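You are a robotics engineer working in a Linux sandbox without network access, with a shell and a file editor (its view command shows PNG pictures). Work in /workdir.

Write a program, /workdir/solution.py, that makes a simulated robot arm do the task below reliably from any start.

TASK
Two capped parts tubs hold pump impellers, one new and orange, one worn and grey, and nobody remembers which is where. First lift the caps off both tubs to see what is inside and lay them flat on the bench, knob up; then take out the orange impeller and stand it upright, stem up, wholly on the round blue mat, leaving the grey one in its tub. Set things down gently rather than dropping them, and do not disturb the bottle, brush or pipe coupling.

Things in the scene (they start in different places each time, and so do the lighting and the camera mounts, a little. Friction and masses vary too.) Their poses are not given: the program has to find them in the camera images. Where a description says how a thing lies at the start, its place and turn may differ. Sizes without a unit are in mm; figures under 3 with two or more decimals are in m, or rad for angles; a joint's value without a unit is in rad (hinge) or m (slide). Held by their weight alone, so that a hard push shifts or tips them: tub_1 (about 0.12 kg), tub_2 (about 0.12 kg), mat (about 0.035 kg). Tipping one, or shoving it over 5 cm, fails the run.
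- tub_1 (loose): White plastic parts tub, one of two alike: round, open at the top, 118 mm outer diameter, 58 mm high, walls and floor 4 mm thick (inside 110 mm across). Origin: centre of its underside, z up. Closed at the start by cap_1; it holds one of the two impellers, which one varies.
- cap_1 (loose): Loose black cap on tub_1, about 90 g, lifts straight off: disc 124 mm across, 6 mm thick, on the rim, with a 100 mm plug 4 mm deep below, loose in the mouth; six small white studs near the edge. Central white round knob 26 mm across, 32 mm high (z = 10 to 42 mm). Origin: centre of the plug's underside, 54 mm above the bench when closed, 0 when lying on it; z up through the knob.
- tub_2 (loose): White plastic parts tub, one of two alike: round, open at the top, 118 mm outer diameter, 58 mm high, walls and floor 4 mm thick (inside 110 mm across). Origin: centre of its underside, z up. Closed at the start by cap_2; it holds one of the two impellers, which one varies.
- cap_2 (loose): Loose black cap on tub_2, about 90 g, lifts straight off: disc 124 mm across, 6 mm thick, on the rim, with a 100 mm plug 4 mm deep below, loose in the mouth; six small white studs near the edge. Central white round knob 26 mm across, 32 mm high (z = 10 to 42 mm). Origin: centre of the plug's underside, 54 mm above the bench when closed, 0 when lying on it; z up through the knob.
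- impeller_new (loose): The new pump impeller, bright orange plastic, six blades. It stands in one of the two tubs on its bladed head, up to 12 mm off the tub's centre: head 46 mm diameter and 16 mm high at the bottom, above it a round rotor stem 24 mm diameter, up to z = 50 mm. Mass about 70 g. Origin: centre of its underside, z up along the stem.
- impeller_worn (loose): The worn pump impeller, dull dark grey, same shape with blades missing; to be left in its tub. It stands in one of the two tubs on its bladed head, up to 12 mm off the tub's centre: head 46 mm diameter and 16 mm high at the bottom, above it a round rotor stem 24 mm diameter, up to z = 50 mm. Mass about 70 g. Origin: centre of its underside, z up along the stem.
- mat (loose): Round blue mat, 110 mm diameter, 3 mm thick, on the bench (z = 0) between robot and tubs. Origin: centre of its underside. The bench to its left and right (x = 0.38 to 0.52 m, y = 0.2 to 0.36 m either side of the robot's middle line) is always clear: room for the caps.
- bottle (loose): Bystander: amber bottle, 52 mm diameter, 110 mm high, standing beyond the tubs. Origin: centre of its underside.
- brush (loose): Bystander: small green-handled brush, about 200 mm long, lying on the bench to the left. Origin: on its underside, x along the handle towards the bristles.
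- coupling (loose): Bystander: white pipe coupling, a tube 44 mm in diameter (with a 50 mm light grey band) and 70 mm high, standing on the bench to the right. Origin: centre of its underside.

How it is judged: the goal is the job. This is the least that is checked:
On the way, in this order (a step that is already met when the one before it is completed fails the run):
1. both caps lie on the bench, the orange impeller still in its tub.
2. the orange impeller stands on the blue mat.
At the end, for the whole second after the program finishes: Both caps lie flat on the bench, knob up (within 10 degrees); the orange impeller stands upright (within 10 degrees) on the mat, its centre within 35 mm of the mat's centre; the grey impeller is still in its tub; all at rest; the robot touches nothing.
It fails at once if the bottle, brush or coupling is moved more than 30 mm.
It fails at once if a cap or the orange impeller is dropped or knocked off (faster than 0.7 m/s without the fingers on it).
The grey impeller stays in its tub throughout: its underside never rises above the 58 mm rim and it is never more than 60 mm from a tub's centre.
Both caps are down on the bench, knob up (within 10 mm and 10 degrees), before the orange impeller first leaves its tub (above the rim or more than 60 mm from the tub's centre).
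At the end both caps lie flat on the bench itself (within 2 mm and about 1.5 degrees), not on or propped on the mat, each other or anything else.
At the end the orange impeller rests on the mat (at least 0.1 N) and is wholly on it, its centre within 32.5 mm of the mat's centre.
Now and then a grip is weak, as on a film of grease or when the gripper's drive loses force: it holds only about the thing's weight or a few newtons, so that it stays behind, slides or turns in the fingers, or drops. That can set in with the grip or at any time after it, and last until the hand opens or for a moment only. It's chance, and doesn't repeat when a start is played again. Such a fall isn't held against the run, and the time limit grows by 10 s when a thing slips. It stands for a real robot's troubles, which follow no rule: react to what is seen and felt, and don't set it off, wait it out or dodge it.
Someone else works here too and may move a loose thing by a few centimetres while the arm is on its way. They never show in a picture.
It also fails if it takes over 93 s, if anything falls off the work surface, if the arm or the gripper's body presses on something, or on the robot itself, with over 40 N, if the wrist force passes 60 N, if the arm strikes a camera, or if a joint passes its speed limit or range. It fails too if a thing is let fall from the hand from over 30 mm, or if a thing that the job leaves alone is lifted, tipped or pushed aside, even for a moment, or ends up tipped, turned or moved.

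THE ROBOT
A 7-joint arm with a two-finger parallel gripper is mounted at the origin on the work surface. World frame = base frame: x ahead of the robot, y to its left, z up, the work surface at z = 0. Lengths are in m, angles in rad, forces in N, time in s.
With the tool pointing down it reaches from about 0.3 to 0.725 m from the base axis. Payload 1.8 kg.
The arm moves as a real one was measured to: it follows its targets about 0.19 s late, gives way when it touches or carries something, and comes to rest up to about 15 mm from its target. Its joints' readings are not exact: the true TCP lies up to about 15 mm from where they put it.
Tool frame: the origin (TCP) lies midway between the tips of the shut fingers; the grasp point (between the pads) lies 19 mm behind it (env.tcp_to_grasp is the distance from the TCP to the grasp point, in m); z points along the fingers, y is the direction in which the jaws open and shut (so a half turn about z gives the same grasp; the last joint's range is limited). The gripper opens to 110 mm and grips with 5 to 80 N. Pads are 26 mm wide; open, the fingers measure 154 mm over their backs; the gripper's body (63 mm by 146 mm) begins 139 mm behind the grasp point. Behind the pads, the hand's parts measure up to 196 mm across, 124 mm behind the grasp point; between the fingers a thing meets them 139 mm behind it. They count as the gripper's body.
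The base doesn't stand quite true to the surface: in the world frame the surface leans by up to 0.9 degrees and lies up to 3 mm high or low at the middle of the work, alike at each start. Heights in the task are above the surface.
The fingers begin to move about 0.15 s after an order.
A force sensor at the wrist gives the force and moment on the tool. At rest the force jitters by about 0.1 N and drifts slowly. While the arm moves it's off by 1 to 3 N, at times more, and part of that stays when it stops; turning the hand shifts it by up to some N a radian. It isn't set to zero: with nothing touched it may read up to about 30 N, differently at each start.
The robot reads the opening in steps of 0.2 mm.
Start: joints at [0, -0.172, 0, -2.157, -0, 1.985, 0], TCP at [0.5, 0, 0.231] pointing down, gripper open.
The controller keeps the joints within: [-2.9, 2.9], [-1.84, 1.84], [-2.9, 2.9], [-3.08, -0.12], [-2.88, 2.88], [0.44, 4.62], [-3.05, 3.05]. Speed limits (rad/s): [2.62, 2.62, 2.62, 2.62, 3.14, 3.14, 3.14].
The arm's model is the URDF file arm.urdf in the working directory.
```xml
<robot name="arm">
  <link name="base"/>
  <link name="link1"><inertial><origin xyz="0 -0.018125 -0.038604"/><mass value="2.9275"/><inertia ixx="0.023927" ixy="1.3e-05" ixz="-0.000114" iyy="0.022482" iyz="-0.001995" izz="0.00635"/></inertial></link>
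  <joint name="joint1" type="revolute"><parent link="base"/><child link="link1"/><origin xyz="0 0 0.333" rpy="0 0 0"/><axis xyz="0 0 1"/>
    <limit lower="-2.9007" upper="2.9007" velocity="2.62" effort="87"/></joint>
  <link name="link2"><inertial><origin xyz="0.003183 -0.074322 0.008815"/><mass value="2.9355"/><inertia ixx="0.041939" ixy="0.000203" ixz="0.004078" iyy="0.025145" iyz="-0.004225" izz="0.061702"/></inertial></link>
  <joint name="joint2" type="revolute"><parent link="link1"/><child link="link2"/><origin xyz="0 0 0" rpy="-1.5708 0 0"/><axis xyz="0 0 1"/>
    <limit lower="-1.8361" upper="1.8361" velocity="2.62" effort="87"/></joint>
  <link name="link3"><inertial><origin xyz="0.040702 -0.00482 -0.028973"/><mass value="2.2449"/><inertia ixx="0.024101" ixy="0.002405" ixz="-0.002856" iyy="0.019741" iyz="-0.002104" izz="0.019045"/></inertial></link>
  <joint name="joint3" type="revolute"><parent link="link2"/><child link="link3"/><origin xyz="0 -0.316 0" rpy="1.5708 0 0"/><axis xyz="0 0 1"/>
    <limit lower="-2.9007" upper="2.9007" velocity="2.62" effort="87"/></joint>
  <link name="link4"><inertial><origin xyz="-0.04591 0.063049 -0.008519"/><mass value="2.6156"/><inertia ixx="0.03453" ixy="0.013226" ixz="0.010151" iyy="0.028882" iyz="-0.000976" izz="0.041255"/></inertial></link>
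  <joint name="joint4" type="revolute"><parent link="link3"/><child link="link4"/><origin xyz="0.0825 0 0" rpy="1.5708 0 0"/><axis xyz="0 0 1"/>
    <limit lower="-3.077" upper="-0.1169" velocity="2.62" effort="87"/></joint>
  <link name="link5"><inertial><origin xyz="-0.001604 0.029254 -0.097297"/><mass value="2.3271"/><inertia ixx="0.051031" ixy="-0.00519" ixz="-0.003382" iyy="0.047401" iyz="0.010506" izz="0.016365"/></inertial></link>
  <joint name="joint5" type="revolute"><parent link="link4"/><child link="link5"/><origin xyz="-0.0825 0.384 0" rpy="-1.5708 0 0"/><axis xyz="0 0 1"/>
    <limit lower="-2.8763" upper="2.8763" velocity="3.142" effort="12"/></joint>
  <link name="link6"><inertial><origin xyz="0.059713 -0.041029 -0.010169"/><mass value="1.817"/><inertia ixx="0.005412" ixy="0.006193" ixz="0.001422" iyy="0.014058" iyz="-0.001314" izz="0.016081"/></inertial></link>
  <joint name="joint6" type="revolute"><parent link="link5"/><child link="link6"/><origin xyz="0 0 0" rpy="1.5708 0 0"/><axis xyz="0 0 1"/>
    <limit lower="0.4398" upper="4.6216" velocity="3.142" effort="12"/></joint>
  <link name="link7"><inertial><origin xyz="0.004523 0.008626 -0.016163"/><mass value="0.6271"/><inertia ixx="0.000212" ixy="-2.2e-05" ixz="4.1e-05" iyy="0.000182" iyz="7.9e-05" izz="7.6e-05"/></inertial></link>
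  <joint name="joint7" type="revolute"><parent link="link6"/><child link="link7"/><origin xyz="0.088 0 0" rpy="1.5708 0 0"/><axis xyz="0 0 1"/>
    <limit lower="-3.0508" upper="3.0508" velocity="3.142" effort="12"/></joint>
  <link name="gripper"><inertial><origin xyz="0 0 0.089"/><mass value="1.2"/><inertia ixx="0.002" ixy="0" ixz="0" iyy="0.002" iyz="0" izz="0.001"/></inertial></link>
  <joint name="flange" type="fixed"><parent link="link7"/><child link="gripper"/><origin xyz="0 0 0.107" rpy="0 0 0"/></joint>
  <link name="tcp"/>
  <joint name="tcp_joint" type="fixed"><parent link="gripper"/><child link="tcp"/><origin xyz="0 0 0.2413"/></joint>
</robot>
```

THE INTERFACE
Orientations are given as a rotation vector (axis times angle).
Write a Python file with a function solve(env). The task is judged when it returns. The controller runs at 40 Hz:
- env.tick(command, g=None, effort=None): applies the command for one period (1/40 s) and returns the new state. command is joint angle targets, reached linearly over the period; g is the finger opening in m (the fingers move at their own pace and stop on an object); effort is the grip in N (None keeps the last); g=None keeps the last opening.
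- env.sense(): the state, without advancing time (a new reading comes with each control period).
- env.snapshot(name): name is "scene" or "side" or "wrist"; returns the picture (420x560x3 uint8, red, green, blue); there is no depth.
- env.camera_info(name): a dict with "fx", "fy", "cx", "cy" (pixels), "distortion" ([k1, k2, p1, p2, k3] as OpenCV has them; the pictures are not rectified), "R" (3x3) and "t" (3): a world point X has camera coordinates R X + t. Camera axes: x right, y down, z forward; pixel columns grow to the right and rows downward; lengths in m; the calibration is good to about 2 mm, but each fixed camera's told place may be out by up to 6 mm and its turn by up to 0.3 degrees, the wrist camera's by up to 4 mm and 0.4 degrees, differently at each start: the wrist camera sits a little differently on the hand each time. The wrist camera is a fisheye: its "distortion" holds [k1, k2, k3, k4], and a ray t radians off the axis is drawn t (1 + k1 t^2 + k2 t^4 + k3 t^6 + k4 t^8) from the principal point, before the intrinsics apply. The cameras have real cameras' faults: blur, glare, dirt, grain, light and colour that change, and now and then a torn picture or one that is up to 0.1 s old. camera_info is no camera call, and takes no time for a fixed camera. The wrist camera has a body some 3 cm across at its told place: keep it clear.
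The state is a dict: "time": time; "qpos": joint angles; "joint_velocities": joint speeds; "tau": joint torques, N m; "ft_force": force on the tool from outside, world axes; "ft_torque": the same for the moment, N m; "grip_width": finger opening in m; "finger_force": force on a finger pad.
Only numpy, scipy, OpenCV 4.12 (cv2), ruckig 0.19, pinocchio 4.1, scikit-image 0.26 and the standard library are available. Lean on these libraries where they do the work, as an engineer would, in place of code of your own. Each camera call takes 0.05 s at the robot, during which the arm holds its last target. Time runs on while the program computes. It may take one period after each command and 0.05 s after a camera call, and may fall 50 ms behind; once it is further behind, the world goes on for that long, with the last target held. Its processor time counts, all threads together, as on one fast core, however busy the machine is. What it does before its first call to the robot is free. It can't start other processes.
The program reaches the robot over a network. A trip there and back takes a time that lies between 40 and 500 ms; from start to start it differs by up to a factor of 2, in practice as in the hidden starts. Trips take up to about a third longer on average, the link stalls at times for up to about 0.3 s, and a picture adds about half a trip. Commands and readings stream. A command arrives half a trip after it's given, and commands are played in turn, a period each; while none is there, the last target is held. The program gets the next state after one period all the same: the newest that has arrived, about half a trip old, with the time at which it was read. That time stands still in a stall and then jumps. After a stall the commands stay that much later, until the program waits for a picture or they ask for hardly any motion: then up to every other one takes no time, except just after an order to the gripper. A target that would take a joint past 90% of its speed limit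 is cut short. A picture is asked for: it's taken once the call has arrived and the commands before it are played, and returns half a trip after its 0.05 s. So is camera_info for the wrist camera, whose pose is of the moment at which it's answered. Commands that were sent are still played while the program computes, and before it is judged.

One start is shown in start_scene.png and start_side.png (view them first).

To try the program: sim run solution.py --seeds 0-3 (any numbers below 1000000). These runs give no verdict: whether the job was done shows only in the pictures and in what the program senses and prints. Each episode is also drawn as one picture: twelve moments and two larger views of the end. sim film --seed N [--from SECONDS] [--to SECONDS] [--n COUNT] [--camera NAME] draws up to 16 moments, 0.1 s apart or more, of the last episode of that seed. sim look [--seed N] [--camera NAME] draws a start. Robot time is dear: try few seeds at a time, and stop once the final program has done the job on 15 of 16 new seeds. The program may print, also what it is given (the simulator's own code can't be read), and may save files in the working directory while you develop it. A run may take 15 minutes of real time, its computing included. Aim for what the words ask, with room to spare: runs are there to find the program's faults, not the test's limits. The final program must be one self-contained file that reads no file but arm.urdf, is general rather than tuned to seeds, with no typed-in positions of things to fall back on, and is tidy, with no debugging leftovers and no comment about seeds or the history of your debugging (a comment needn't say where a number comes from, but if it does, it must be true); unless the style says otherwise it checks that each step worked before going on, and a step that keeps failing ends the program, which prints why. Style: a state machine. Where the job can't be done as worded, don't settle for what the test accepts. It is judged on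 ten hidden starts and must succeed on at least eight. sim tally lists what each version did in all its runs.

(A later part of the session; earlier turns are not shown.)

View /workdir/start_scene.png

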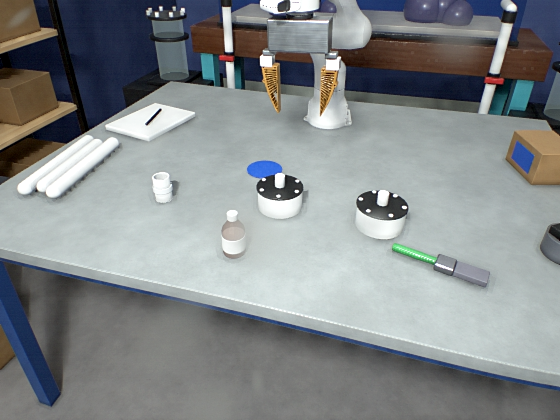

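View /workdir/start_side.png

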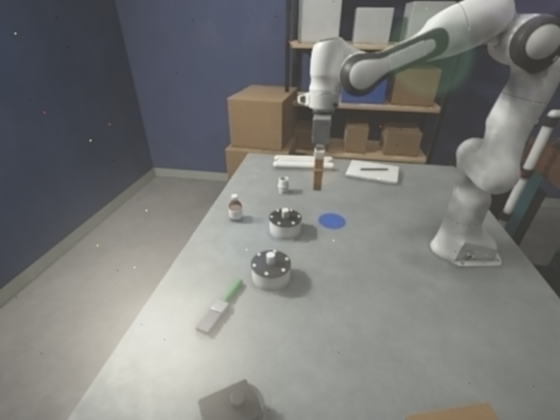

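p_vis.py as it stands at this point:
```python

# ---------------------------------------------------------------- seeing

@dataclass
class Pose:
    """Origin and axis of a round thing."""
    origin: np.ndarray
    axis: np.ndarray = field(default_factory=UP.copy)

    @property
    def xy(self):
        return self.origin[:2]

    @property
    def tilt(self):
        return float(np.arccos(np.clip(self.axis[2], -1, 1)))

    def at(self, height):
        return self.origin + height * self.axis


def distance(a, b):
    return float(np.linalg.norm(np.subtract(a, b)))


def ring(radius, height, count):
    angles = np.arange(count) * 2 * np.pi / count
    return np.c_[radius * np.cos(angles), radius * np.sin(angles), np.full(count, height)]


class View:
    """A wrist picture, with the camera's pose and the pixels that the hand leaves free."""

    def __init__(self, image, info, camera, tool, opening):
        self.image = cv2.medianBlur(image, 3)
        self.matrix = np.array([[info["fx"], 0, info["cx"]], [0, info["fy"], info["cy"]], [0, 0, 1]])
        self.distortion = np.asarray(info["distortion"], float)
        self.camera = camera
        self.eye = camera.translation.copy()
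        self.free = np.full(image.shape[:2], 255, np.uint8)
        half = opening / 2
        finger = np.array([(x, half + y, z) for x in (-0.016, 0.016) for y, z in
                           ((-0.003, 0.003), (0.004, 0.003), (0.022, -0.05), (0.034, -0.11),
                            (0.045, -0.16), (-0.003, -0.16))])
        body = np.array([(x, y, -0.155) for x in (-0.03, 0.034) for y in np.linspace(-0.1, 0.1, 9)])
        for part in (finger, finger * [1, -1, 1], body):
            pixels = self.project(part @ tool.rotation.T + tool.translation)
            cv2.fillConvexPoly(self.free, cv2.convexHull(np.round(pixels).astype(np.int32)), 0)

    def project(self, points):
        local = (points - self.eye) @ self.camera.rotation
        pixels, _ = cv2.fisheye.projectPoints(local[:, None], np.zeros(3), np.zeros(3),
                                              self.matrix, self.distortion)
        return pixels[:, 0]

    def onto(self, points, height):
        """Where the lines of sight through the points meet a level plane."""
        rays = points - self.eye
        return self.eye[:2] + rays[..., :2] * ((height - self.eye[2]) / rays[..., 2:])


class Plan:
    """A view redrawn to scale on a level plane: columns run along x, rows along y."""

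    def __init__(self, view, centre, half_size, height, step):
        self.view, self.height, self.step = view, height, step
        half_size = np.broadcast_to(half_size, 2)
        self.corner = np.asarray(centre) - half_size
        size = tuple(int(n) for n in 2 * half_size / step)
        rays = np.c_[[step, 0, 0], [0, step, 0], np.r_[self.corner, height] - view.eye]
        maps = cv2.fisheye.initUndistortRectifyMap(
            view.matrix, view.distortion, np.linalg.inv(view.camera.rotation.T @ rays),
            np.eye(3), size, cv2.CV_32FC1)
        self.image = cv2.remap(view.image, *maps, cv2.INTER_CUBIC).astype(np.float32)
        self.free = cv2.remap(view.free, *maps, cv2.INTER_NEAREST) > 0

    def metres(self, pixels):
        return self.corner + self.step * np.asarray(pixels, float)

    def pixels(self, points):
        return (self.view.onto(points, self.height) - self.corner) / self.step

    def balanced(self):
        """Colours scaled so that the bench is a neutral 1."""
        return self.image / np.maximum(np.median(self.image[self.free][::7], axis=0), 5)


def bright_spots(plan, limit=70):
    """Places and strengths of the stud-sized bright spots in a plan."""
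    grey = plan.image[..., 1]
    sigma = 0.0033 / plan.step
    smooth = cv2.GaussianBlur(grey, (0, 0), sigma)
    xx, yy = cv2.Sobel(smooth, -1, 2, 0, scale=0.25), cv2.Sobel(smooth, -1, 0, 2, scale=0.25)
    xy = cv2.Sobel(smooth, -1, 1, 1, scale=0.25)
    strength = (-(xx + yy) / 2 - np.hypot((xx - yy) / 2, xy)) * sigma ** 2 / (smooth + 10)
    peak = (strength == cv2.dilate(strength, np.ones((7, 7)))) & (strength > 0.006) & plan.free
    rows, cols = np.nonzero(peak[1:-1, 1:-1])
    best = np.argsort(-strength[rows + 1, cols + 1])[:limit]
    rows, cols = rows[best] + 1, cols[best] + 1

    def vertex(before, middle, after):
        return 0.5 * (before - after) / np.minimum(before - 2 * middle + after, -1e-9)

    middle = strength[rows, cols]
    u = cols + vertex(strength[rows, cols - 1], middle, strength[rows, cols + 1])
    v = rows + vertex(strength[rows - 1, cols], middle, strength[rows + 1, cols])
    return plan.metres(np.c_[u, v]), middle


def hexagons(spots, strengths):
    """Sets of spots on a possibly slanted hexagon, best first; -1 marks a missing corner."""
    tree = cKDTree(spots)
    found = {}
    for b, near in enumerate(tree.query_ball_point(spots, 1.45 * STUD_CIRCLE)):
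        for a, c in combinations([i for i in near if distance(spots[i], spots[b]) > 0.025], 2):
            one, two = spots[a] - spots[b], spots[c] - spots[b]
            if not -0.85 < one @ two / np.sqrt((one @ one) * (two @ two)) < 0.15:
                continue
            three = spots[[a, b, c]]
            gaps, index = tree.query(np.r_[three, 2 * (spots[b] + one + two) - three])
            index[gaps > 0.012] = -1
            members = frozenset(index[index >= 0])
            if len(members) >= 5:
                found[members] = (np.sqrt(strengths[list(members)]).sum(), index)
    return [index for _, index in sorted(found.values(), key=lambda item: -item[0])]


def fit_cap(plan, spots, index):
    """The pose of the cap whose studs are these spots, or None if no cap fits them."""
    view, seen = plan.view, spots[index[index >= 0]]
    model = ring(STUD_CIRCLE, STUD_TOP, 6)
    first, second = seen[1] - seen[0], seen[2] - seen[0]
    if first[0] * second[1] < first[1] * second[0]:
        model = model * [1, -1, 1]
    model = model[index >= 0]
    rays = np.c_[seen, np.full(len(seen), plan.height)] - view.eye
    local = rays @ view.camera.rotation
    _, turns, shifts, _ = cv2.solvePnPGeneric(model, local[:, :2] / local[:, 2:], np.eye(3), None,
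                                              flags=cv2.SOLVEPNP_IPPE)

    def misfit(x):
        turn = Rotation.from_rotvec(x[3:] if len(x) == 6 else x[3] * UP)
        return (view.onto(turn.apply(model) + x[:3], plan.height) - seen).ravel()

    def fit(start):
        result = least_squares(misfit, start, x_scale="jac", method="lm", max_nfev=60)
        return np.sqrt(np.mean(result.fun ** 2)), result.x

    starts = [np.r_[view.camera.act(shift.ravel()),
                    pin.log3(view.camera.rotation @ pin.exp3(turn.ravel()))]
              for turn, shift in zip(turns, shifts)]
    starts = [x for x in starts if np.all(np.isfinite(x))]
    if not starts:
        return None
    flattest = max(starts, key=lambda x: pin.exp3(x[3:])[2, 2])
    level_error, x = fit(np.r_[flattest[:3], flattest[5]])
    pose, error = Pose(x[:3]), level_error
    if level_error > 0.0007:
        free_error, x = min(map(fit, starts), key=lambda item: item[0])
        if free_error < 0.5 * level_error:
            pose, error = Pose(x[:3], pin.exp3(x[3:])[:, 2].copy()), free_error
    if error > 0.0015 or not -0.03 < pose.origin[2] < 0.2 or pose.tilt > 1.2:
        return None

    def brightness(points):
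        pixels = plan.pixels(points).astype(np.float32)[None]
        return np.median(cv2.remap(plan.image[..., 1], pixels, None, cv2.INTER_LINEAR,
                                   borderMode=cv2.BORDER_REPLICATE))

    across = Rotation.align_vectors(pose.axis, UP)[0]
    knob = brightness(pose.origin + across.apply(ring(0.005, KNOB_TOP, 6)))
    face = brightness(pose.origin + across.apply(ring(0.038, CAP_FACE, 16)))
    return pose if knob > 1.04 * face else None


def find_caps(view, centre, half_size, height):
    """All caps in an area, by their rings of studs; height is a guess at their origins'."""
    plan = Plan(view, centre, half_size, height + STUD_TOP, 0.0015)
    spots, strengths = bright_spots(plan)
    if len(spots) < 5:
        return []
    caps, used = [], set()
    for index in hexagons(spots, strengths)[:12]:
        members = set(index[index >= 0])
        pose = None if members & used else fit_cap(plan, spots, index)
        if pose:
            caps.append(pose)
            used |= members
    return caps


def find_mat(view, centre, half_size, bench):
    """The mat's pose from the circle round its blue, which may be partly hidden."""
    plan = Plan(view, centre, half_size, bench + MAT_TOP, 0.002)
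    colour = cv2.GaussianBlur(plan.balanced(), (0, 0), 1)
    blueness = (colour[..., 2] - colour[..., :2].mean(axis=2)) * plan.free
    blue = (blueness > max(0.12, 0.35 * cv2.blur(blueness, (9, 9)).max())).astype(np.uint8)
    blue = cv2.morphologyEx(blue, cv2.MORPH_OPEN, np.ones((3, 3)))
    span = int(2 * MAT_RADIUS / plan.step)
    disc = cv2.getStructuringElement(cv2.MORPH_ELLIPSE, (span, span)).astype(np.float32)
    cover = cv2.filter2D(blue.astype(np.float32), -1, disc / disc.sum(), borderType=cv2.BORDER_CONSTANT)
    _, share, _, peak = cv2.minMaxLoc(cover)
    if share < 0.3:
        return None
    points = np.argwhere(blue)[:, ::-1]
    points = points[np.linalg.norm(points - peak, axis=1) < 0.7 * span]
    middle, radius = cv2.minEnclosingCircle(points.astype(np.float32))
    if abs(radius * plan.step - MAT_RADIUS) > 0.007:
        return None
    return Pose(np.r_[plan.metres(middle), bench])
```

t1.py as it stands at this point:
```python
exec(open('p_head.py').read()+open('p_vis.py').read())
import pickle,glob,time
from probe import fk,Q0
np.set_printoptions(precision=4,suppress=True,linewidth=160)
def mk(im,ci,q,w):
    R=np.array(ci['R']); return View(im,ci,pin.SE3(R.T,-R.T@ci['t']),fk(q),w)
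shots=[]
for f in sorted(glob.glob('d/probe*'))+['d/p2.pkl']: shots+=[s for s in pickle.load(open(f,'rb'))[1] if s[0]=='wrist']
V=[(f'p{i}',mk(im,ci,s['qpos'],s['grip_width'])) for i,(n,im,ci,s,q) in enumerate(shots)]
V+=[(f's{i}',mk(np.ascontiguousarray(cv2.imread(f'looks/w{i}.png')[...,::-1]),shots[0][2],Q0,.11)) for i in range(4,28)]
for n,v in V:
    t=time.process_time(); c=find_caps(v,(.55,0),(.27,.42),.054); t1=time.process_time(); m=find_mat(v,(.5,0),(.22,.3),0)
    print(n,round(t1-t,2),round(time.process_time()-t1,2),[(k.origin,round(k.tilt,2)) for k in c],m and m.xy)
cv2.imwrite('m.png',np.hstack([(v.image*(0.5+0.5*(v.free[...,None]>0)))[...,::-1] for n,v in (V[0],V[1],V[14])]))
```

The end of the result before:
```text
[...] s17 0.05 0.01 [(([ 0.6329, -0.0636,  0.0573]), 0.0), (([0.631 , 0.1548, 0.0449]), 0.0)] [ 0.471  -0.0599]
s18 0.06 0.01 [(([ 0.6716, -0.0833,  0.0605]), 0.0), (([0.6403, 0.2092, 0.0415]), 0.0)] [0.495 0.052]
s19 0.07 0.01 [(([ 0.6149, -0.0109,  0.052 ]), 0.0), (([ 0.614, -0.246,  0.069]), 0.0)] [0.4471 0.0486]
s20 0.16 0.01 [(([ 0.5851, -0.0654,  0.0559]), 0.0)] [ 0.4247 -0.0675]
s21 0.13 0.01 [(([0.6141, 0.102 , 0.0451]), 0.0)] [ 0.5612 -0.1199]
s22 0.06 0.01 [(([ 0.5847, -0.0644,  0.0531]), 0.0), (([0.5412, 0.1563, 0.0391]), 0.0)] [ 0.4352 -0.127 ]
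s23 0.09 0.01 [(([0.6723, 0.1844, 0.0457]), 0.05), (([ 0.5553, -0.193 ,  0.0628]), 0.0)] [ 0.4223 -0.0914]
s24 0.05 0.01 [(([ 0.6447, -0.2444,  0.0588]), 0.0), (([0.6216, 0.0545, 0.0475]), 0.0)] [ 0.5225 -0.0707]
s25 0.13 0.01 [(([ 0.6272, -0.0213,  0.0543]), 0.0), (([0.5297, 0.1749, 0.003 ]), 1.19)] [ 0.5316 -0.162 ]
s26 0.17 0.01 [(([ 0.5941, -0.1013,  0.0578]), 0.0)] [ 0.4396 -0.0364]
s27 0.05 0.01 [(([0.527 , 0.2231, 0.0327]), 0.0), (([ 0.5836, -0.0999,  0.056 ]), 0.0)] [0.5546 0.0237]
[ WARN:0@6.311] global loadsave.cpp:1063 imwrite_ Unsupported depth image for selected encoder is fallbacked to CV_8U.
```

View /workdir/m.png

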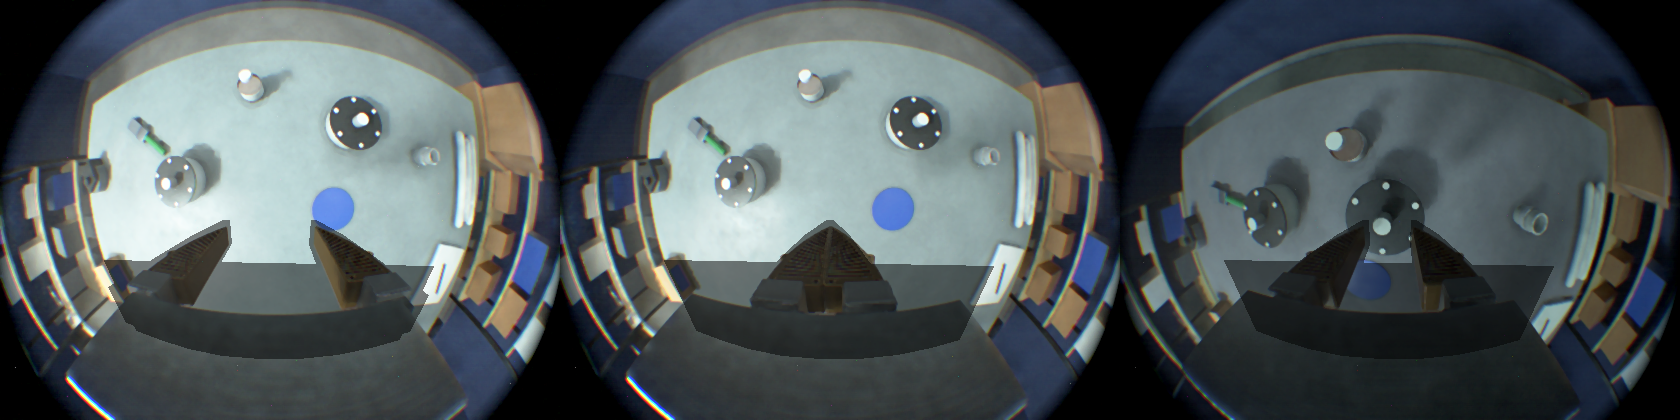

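```bash
cd /workdir; python3 - <<'E'
s=open('p_vis.py').read()
a=s.index("        body = np.array"); b=s.index("    def project")
s=s[:a]+'''        for side in (1, -1):
            pixels = self.project(finger * [1, side, 1] @ tool.rotation.T + tool.translation)
            cv2.fillConvexPoly(self.free, cv2.convexHull(np.round(pixels).astype(np.int32)), 0)
        body_edge = self.project(tool.act(np.array([0.034, 0.0, -0.15]))[None])
        self.free[int(body_edge[0, 1]):] = 0

'''+s[b:]
open('p_vis.py','w').write(s)
t=open('t1.py').read(); open('tlib.py','w').write(t[:t.index('for n,v in V:')])
E
cat > t2.py <<'E'
exec(open('tlib.py').read())
D=dict(V); out=[]
for n in 'p0 s4 s8 s20 s21 s25 s26 p7'.split():
    p=Plan(D[n],(.58,0),(.2,.35),.067,.0015); sp,st=bright_spots(p)
    im=np.clip(p.image[...,::-1]*150/np.median(p.image),0,255).astype('u1').copy(); im=cv2.resize(im,None,fx=1.7,fy=1.7)
    for s,k in zip(sp,st):
        u=tuple(((s-p.corner)/p.step*1.7).astype(int).tolist()); cv2.circle(im,u,8,(0,0,255)); cv2.putText(im,f'{k*1000:.0f}',(u[0]+8,u[1]),0,.35,(0,255,255))
    H=hexagons(sp,st); print(n,len(sp),len(H),H[:5])
    out.append(im)
cv2.imwrite('m.png',np.vstack([np.hstack(out[:4]),np.hstack(out[4:])]))
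E
python3 t2.py
```

View /workdir/m.png

```text
p0 70 116 [array([3, 5, 4, 2, 0, 1]), array([ 2,  8,  3, -1, 45,  0]), array([ 0,  2,  8,  3, -1, 48]), array([ 0,  8,  5,  3, 45, -1]), array([ 0, 33,  1, 34, 50,  2])]
s4 70 37 [array([6, 8, 7, 5, 4, 3]), array([ 9, 11, 10,  1,  0,  2]), array([ 2, 12, 10,  1, 50, 58]), array([ 0, 55, 11, -1,  9,  2]), array([ 2, 55, 10, 11,  9, -1])]
s8 70 81 [array([5, 9, 8, 3, 2, 1]), array([ 6, 11, 10,  7,  0,  4]), array([ 0, 28,  7, 17, 59,  4]), array([ 7, 22, 66,  4,  0, 28]), array([ 3, 43, 64,  1, 12,  8])]
s20 70 50 [array([ 6, 11,  9,  0,  3,  1]), array([ 2, 10,  8,  5,  4,  7]), array([ 0, 42, 62,  6,  1,  3]), array([ 0, 63,  3,  1, -1, 15]), array([ 4, 40,  7, 22, 69,  5])]
s21 70 106 [array([ 4, 10,  9,  6,  1,  3]), array([ 7, 11,  8,  5,  0,  2]), array([ 3, 38,  4, 15, -1,  1]), array([ 4, 15,  6, -1,  3, 38]), array([20,  8, 26,  5,  0, -1])]
s25 70 173 [array([ 6, 10,  8,  4,  1,  0]), array([ 5, 11,  9,  7,  3,  2]), array([ 2, 12,  7,  4,  1, -1]), array([ 2, 52,  3, 23, 18,  5]), array([10, 65, 13,  4, 28,  8])]
s26 67 105 [array([ 4, 11,  9,  1,  0,  2]), array([ 7, 10,  8,  5,  6,  3]), array([13,  4, 60, 53,  0,  1]), array([ 0, 43,  2, 17, -1,  1]), array([ 2, 12,  9,  1, 62, -1])]
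p7 70 161 [array([3, 7, 5, 1, 6, 0]), array([ 9, 11, 10,  4,  2,  8]), array([ 0, 33,  6, 18, 61,  3]), array([14,  4, 48, 42,  8,  9]), array([ 2, 51, 16, 55,  9,  8])]
```

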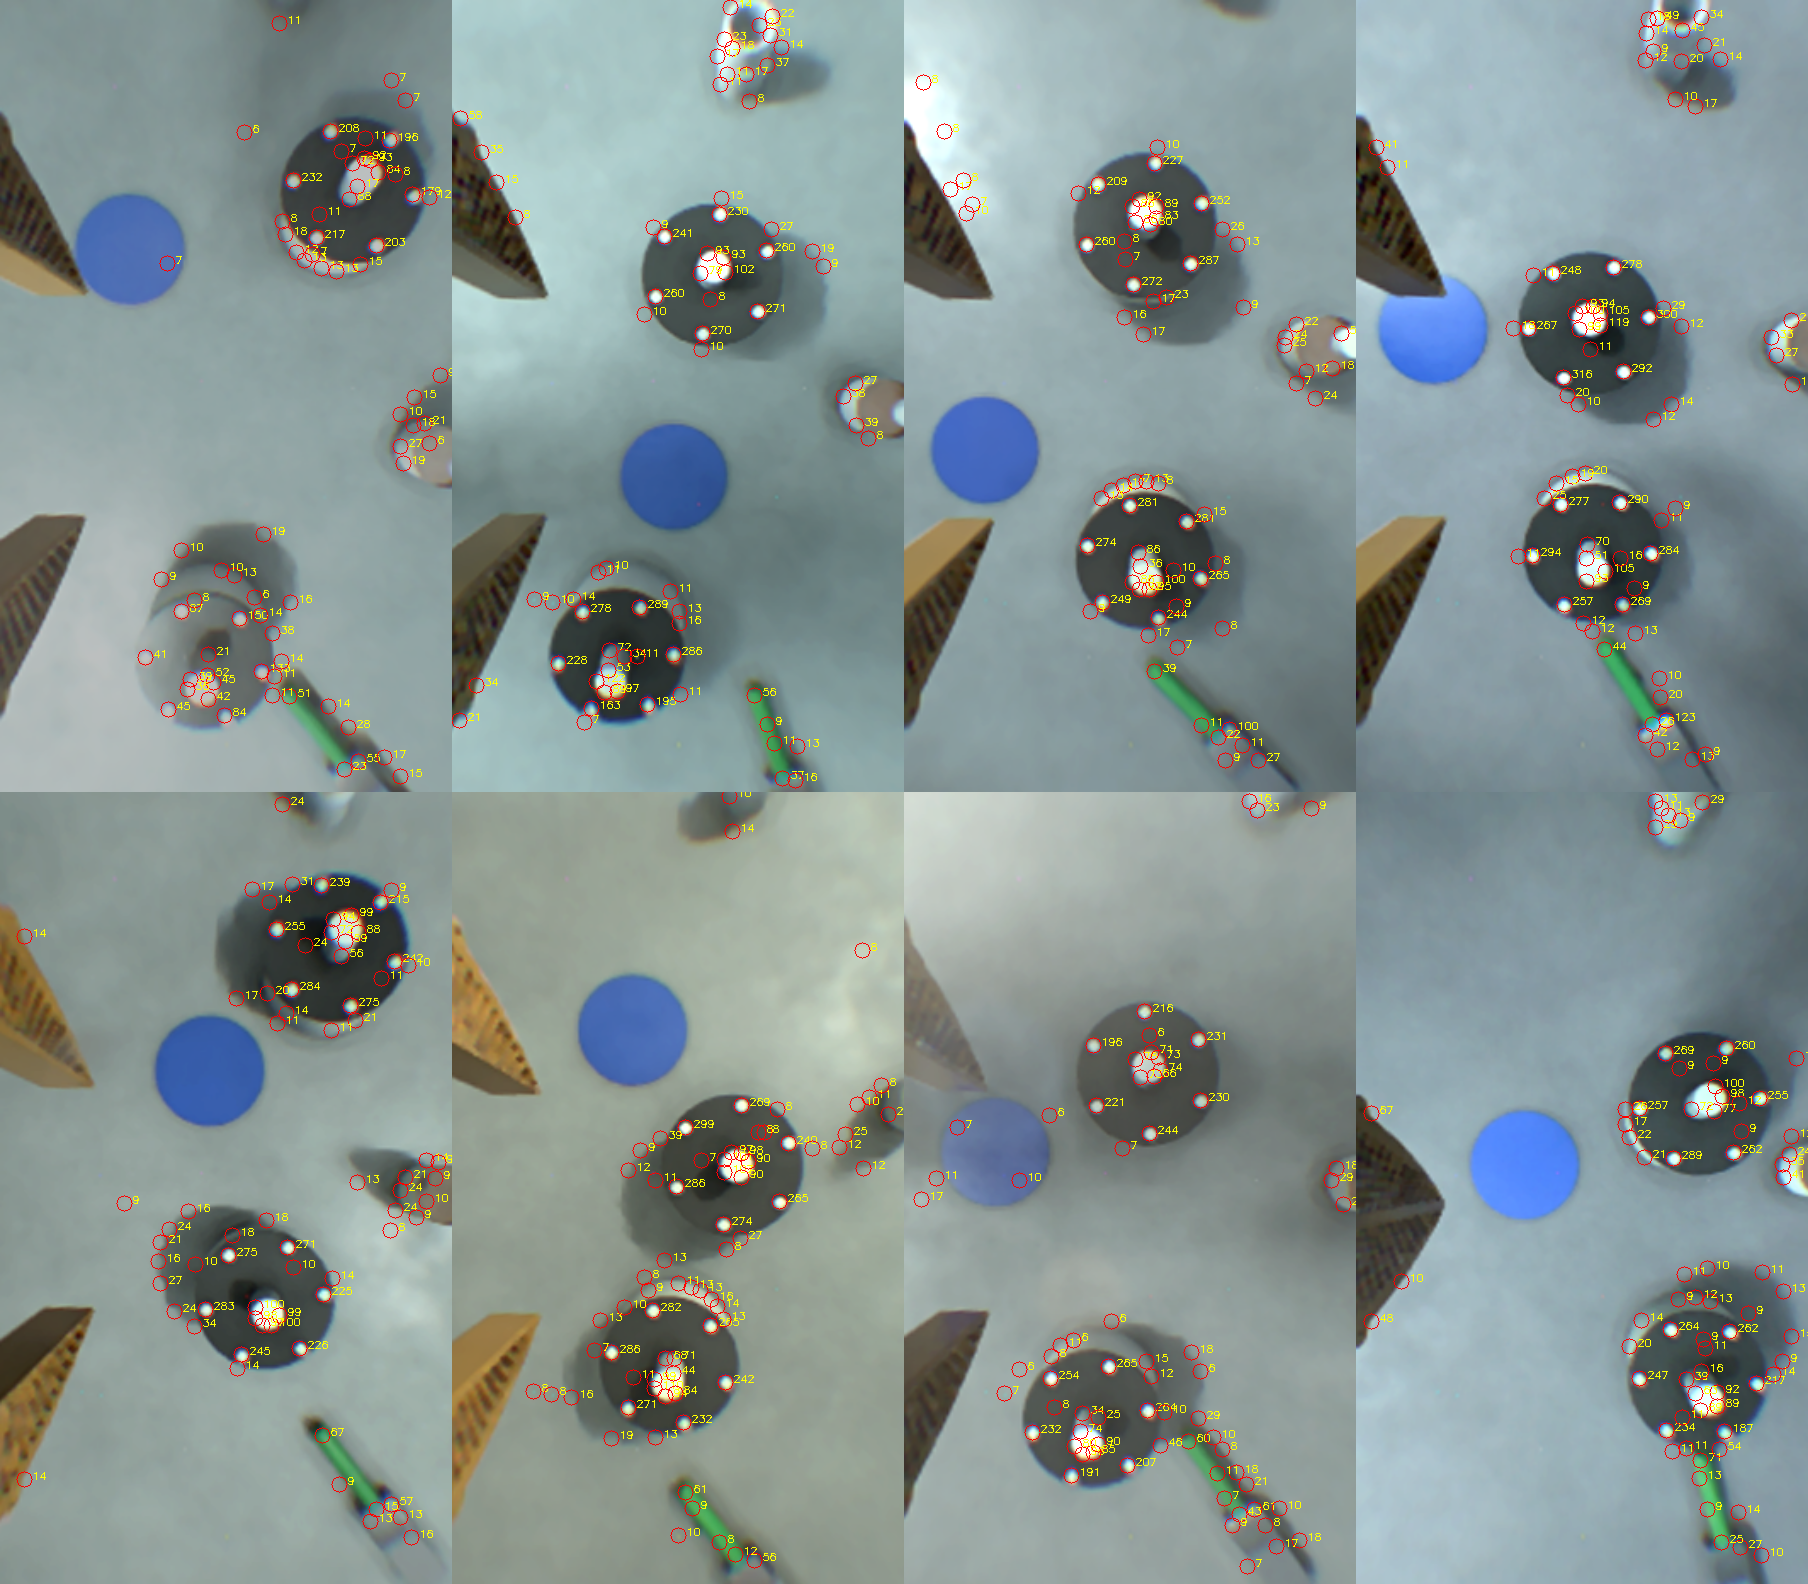

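```bash
cd /workdir; python3 - <<'E'
s=open('p_vis.py').read()
s=s.replace("strength > 0.006","strength > 0.015").replace("limit=70","limit=50")
a=s.index("def fit_cap"); b=s.index("    def brightness")
s=s[:a]+'''def fit_cap(plan, spots, index):
    """The pose of the cap whose studs are these spots, or None if no cap fits them."""
    view, seen = plan.view, spots[index[index >= 0]]
    model = ring(STUD_CIRCLE, STUD_TOP, 6)[index >= 0]
    basis = np.c_[model[:, :2], np.ones(len(model))]
    affine = np.linalg.lstsq(basis, seen, rcond=None)[0]
    if np.abs(basis @ affine - seen).max() > 0.005:
        return None
    if np.linalg.det(affine[:2]) < 0:
        model, affine = model * [1, -1, 1], affine * [[1], [-1], [1]]
    spin = np.arctan2(affine[0, 1] - affine[1, 0], affine[0, 0] + affine[1, 1])
    middle = view.eye + (np.r_[affine[2], plan.height] - view.eye) / np.linalg.norm(affine[:2], 2)

    def slant(x):
        return pin.exp3(np.r_[x[4:], 0.0]) if len(x) == 6 else np.eye(3)

    def misfit(x):
        studs = model @ (slant(x) @ pin.exp3(x[3] * UP)).T + x[:3]
        return (view.onto(studs, plan.height) - seen).ravel()

    def fit(*lean):
        result = least_squares(misfit, np.r_[middle - STUD_TOP * UP, spin, lean], method="lm")
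        return np.sqrt(np.mean(result.fun ** 2)), result.x

    error, x = fit()
    if error > 0.0007:
        leaning = min((fit(*lean[:2]) for lean in ring(0.6, 0, 4)), key=lambda item: item[0])
        if leaning[0] < min(0.5 * error, 0.0008):
            error, x = leaning
    pose = Pose(x[:3], slant(x)[:, 2].copy())
    if error > 0.0015 or not -0.03 < pose.origin[2] < 0.2 or pose.tilt > 1.1:
        return None

'''+s[b:]
s=s.replace('''    across = Rotation.align_vectors(pose.axis, UP)[0]
    knob = brightness(pose.origin + across.apply(ring(0.005, KNOB_TOP, 6)))
    face = brightness(pose.origin + across.apply(ring(0.038, CAP_FACE, 16)))
''','''    knob = brightness(pose.origin + ring(0.005, KNOB_TOP, 6) @ slant(x).T)
    face = brightness(pose.origin + ring(0.038, CAP_FACE, 16) @ slant(x).T)
''')
a=s.index("    caps, used = [], set()"); b=s.index("def find_mat")
s=s[:a]+'''    caps, candidates = [], hexagons(spots, strengths)
    for _ in range(10):
        if not candidates:
            break
        pose = fit_cap(plan, spots, candidates.pop(0))
        if pose:
            caps.append(pose)
            taken = np.linalg.norm(spots - view.onto(pose.at(STUD_TOP), plan.height), axis=1) < 0.066
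            candidates = [index for index in candidates if taken[index[index >= 0]].sum() < 2]
    return caps


'''+s[b:]
open('p_vis.py','w').write(s)
E
python3 t1.py | sed 's/array//g'
```

```text
p0 0.05 0.01 [(([ 0.6904, -0.1818,  0.0585]), 0.0), (([0.5586, 0.2475, 0.0363]), 0.0)] [ 0.4792 -0.1504]
p1 0.04 0.01 [(([ 0.6902, -0.1811,  0.0599]), 0.0), (([0.5588, 0.2452, 0.0398]), 0.0)] [ 0.4793 -0.1502]
p2 0.05 0.01 [(([ 0.6923, -0.1782,  0.0647]), 0.0), (([0.56  , 0.2415, 0.0494]), 0.0)] [ 0.4805 -0.1515]
p3 0.04 0.01 [(([ 0.6866, -0.178 ,  0.0567]), 0.0), (([0.5512, 0.2567, 0.0344]), 0.0)] [ 0.4753 -0.1463]
p4 0.04 0.01 [(([ 0.6862, -0.1692,  0.0491]), 0.0)] [ 0.472  -0.1421]
p5 0.04 0.01 [(([ 0.6839, -0.1684,  0.0569]), 0.04)] [ 0.473 -0.139]
p6 0.05 0.01 [(([ 0.6825, -0.0753,  0.0568]), 0.0), (([0.6844, 0.1747, 0.0436]), 0.0)] [ 0.5193 -0.0231]
p7 0.06 0.01 [(([ 0.6827, -0.0753,  0.0563]), 0.0), (([0.6844, 0.1747, 0.0435]), 0.0)] [ 0.5191 -0.0229]
p8 0.03 0.01 [(([0.6847, 0.1745, 0.0514]), 0.0), (([ 0.6844, -0.0726,  0.0619]), 0.0)] [ 0.5205 -0.022 ]
p9 0.1 0.01 [(([ 0.6786, -0.071 ,  0.0532]), 0.0), (([0.6789, 0.1821, 0.0404]), 0.0)] [ 0.5162 -0.0211]
p10 0.11 0.01 [] [ 0.5108 -0.0205]
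p11 0.09 0.01 [] [ 0.5111 -0.015 ]
p12 0.03 0.01 [(([ 0.6763, -0.0741,  0.0544]), 0.0), (([0.6752, 0.1797, 0.0399]), 0.0)] [ 0.522  -0.0248]
p13 0.04 0.01 [(([0.6752, 0.1796, 0.0399]), 0.0)] None
p14 0.03 0.01 [(([0.6752, 0.1799, 0.0419]), 0.0)] None
p15 0.04 0.01 [(([ 0.6766, -0.0731,  0.0555]), 0.0), (([0.675 , 0.1804, 0.0414]), 0.0)] [ 0.533 -0.022]
p16 0.04 0.01 [(([0.6823, 0.1723, 0.0518]), 0.0), (([ 0.6811, -0.0786,  0.0582]), 0.04)] None
p17 0.04 0.01 [(([ 0.6811, -0.0788,  0.058 ]), 0.04)] [ 0.537 -0.039]
s4 0.03 0.01 [(([ 0.6088, -0.1088,  0.0528]), 0.0), (([0.5208, 0.2454, 0.0311]), 0.0)] [0.574  0.0837]
s5 0.03 0.01 [(([ 0.608 , -0.1789,  0.0591]), 0.0), (([0.6211, 0.0757, 0.0454]), 0.0)] [0.4396 0.1301]
s6 0.04 0.01 [(([ 0.5804, -0.0864,  0.0573]), 0.0), (([0.5244, 0.2272, 0.0387]), 0.0)] [ 0.4353 -0.0581]
s7 0.04 0.01 [(([ 0.6108, -0.2162,  0.0632]), 0.0), (([ 0.6587, -0.0026,  0.0528]), 0.0)] [0.4228 0.1553]
s8 0.04 0.01 [(([0.5921, 0.1506, 0.0417]), 0.0), (([ 0.5916, -0.1499,  0.061 ]), 0.0)] [0.4284 0.0565]
s9 0.04 0.01 [(([ 0.6647, -0.1576,  0.0621]), 0.0), (([0.591 , 0.0572, 0.0496]), 0.0)] [ 0.4947 -0.0912]
s10 0.03 0.01 [(([ 0.6167, -0.1185,  0.0554]), 0.0), (([0.5845, 0.1072, 0.0427]), 0.0)] [ 0.4316 -0.0208]
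s11 0.04 0.01 [(([0.6822, 0.1299, 0.0397]), 0.0), (([ 0.6895, -0.1295,  0.0577]), 0.0)] [0.4223 0.0282]
s12 0.04 0.01 [(([0.6566, 0.125 , 0.0493]), 0.0), (([ 0.6362, -0.1601,  0.0631]), 0.0)] [0.5001 0.1572]
s13 0.03 0.01 [(([ 0.577 , -0.0238,  0.0553]), 0.0), (([ 0.5359, -0.2798,  0.0666]), 0.0)] [0.4847 0.1497]
s14 0.04 0.01 [(([0.6789, 0.0753, 0.0496]), 0.0), (([ 0.5668, -0.2249,  0.0613]), 0.0)] [ 0.5539 -0.1077]
s15 0.06 0.01 [(([0.5531, 0.0108, 0.0522]), 0.0), (([ 0.7087, -0.0302,  0.0558]), 0.0)] [0.4356 0.1483]
s16 0.04 0.01 [(([0.5377, 0.0079, 0.0515]), 0.0), (([0.4617, 0.235 , 0.0342]), 0.0)] [ 0.4444 -0.1329]
s17 0.03 0.01 [(([ 0.6329, -0.0636,  0.0573]), 0.0), (([0.631 , 0.1548, 0.0449]), 0.0)] [ 0.4712 -0.0602]
s18 0.04 0.01 [(([ 0.6716, -0.0833,  0.0605]), 0.0), (([0.6403, 0.2092, 0.0415]), 0.0)] [0.495 0.052]
s19 0.03 0.01 [(([ 0.6149, -0.0109,  0.052 ]), 0.0), (([ 0.614, -0.246,  0.069]), 0.0)] [0.447 0.049]
s20 0.03 0.01 [(([ 0.5851, -0.0654,  0.0559]), 0.0), (([0.5884, 0.1425, 0.0452]), 0.0)] [ 0.4247 -0.0676]
s21 0.04 0.01 [(([0.6141, 0.102 , 0.0451]), 0.0), (([ 0.6738, -0.2091,  0.0645]), 0.0)] [ 0.5612 -0.1199]
s22 0.03 0.01 [(([ 0.5847, -0.0644,  0.0531]), 0.0), (([0.5412, 0.1563, 0.0391]), 0.0)] [ 0.4352 -0.127 ]
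s23 0.04 0.01 [(([0.6735, 0.1874, 0.0407]), 0.0), (([ 0.5553, -0.193 ,  0.0628]), 0.0)] [ 0.4221 -0.0915]
s24 0.03 0.01 [(([ 0.6447, -0.2444,  0.0588]), 0.0), (([0.6216, 0.0545, 0.0475]), 0.0)] [ 0.5225 -0.0707]
s25 0.03 0.01 [(([ 0.6272, -0.0213,  0.0543]), 0.0), (([0.5706, 0.162 , 0.0436]), 0.0)] [ 0.5316 -0.162 ]
s26 0.05 0.01 [(([0.5426, 0.2134, 0.0397]), 0.0), (([ 0.5941, -0.1013,  0.0578]), 0.0)] [ 0.4396 -0.0364]
s27 0.03 0.01 [(([0.527 , 0.2231, 0.0327]), 0.0), (([ 0.5836, -0.0999,  0.056 ]), 0.0)] [0.5546 0.0237]
[ WARN:0@3.143] global loadsave.cpp:1063 imwrite_ Unsupported depth image for selected encoder is fallbacked to CV_8U.
```

```bash
cd /workdir; cat > t3.py <<'E'
exec(open('tlib.py').read())
out=[]
for n,v in V[18:]:
    p=Plan(v,(.55,0),(.28,.5),0,.0025)
    im=np.clip(p.image[...,::-1]*150/np.median(p.image),0,255).astype('u1').copy()
    px=lambda a:tuple(((np.array(a)-p.corner)/p.step).astype(int).tolist())
    for s in(1,-1): cv2.rectangle(im,px((.38,s*.2)),px((.52,s*.36)),(0,0,255))
    for c in find_caps(v,(.55,0),(.27,.42),.054): cv2.circle(im,px(v.onto(c.origin,.054)),24,(0,255,0))
    cv2.putText(im,n,(5,15),0,.5,(0,255,255)); out.append(im)
cv2.imwrite('m.png',np.vstack([np.hstack(out[i*8:i*8+8]) for i in range(3)]))
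E
python3 t3.py
```

View /workdir/m.png

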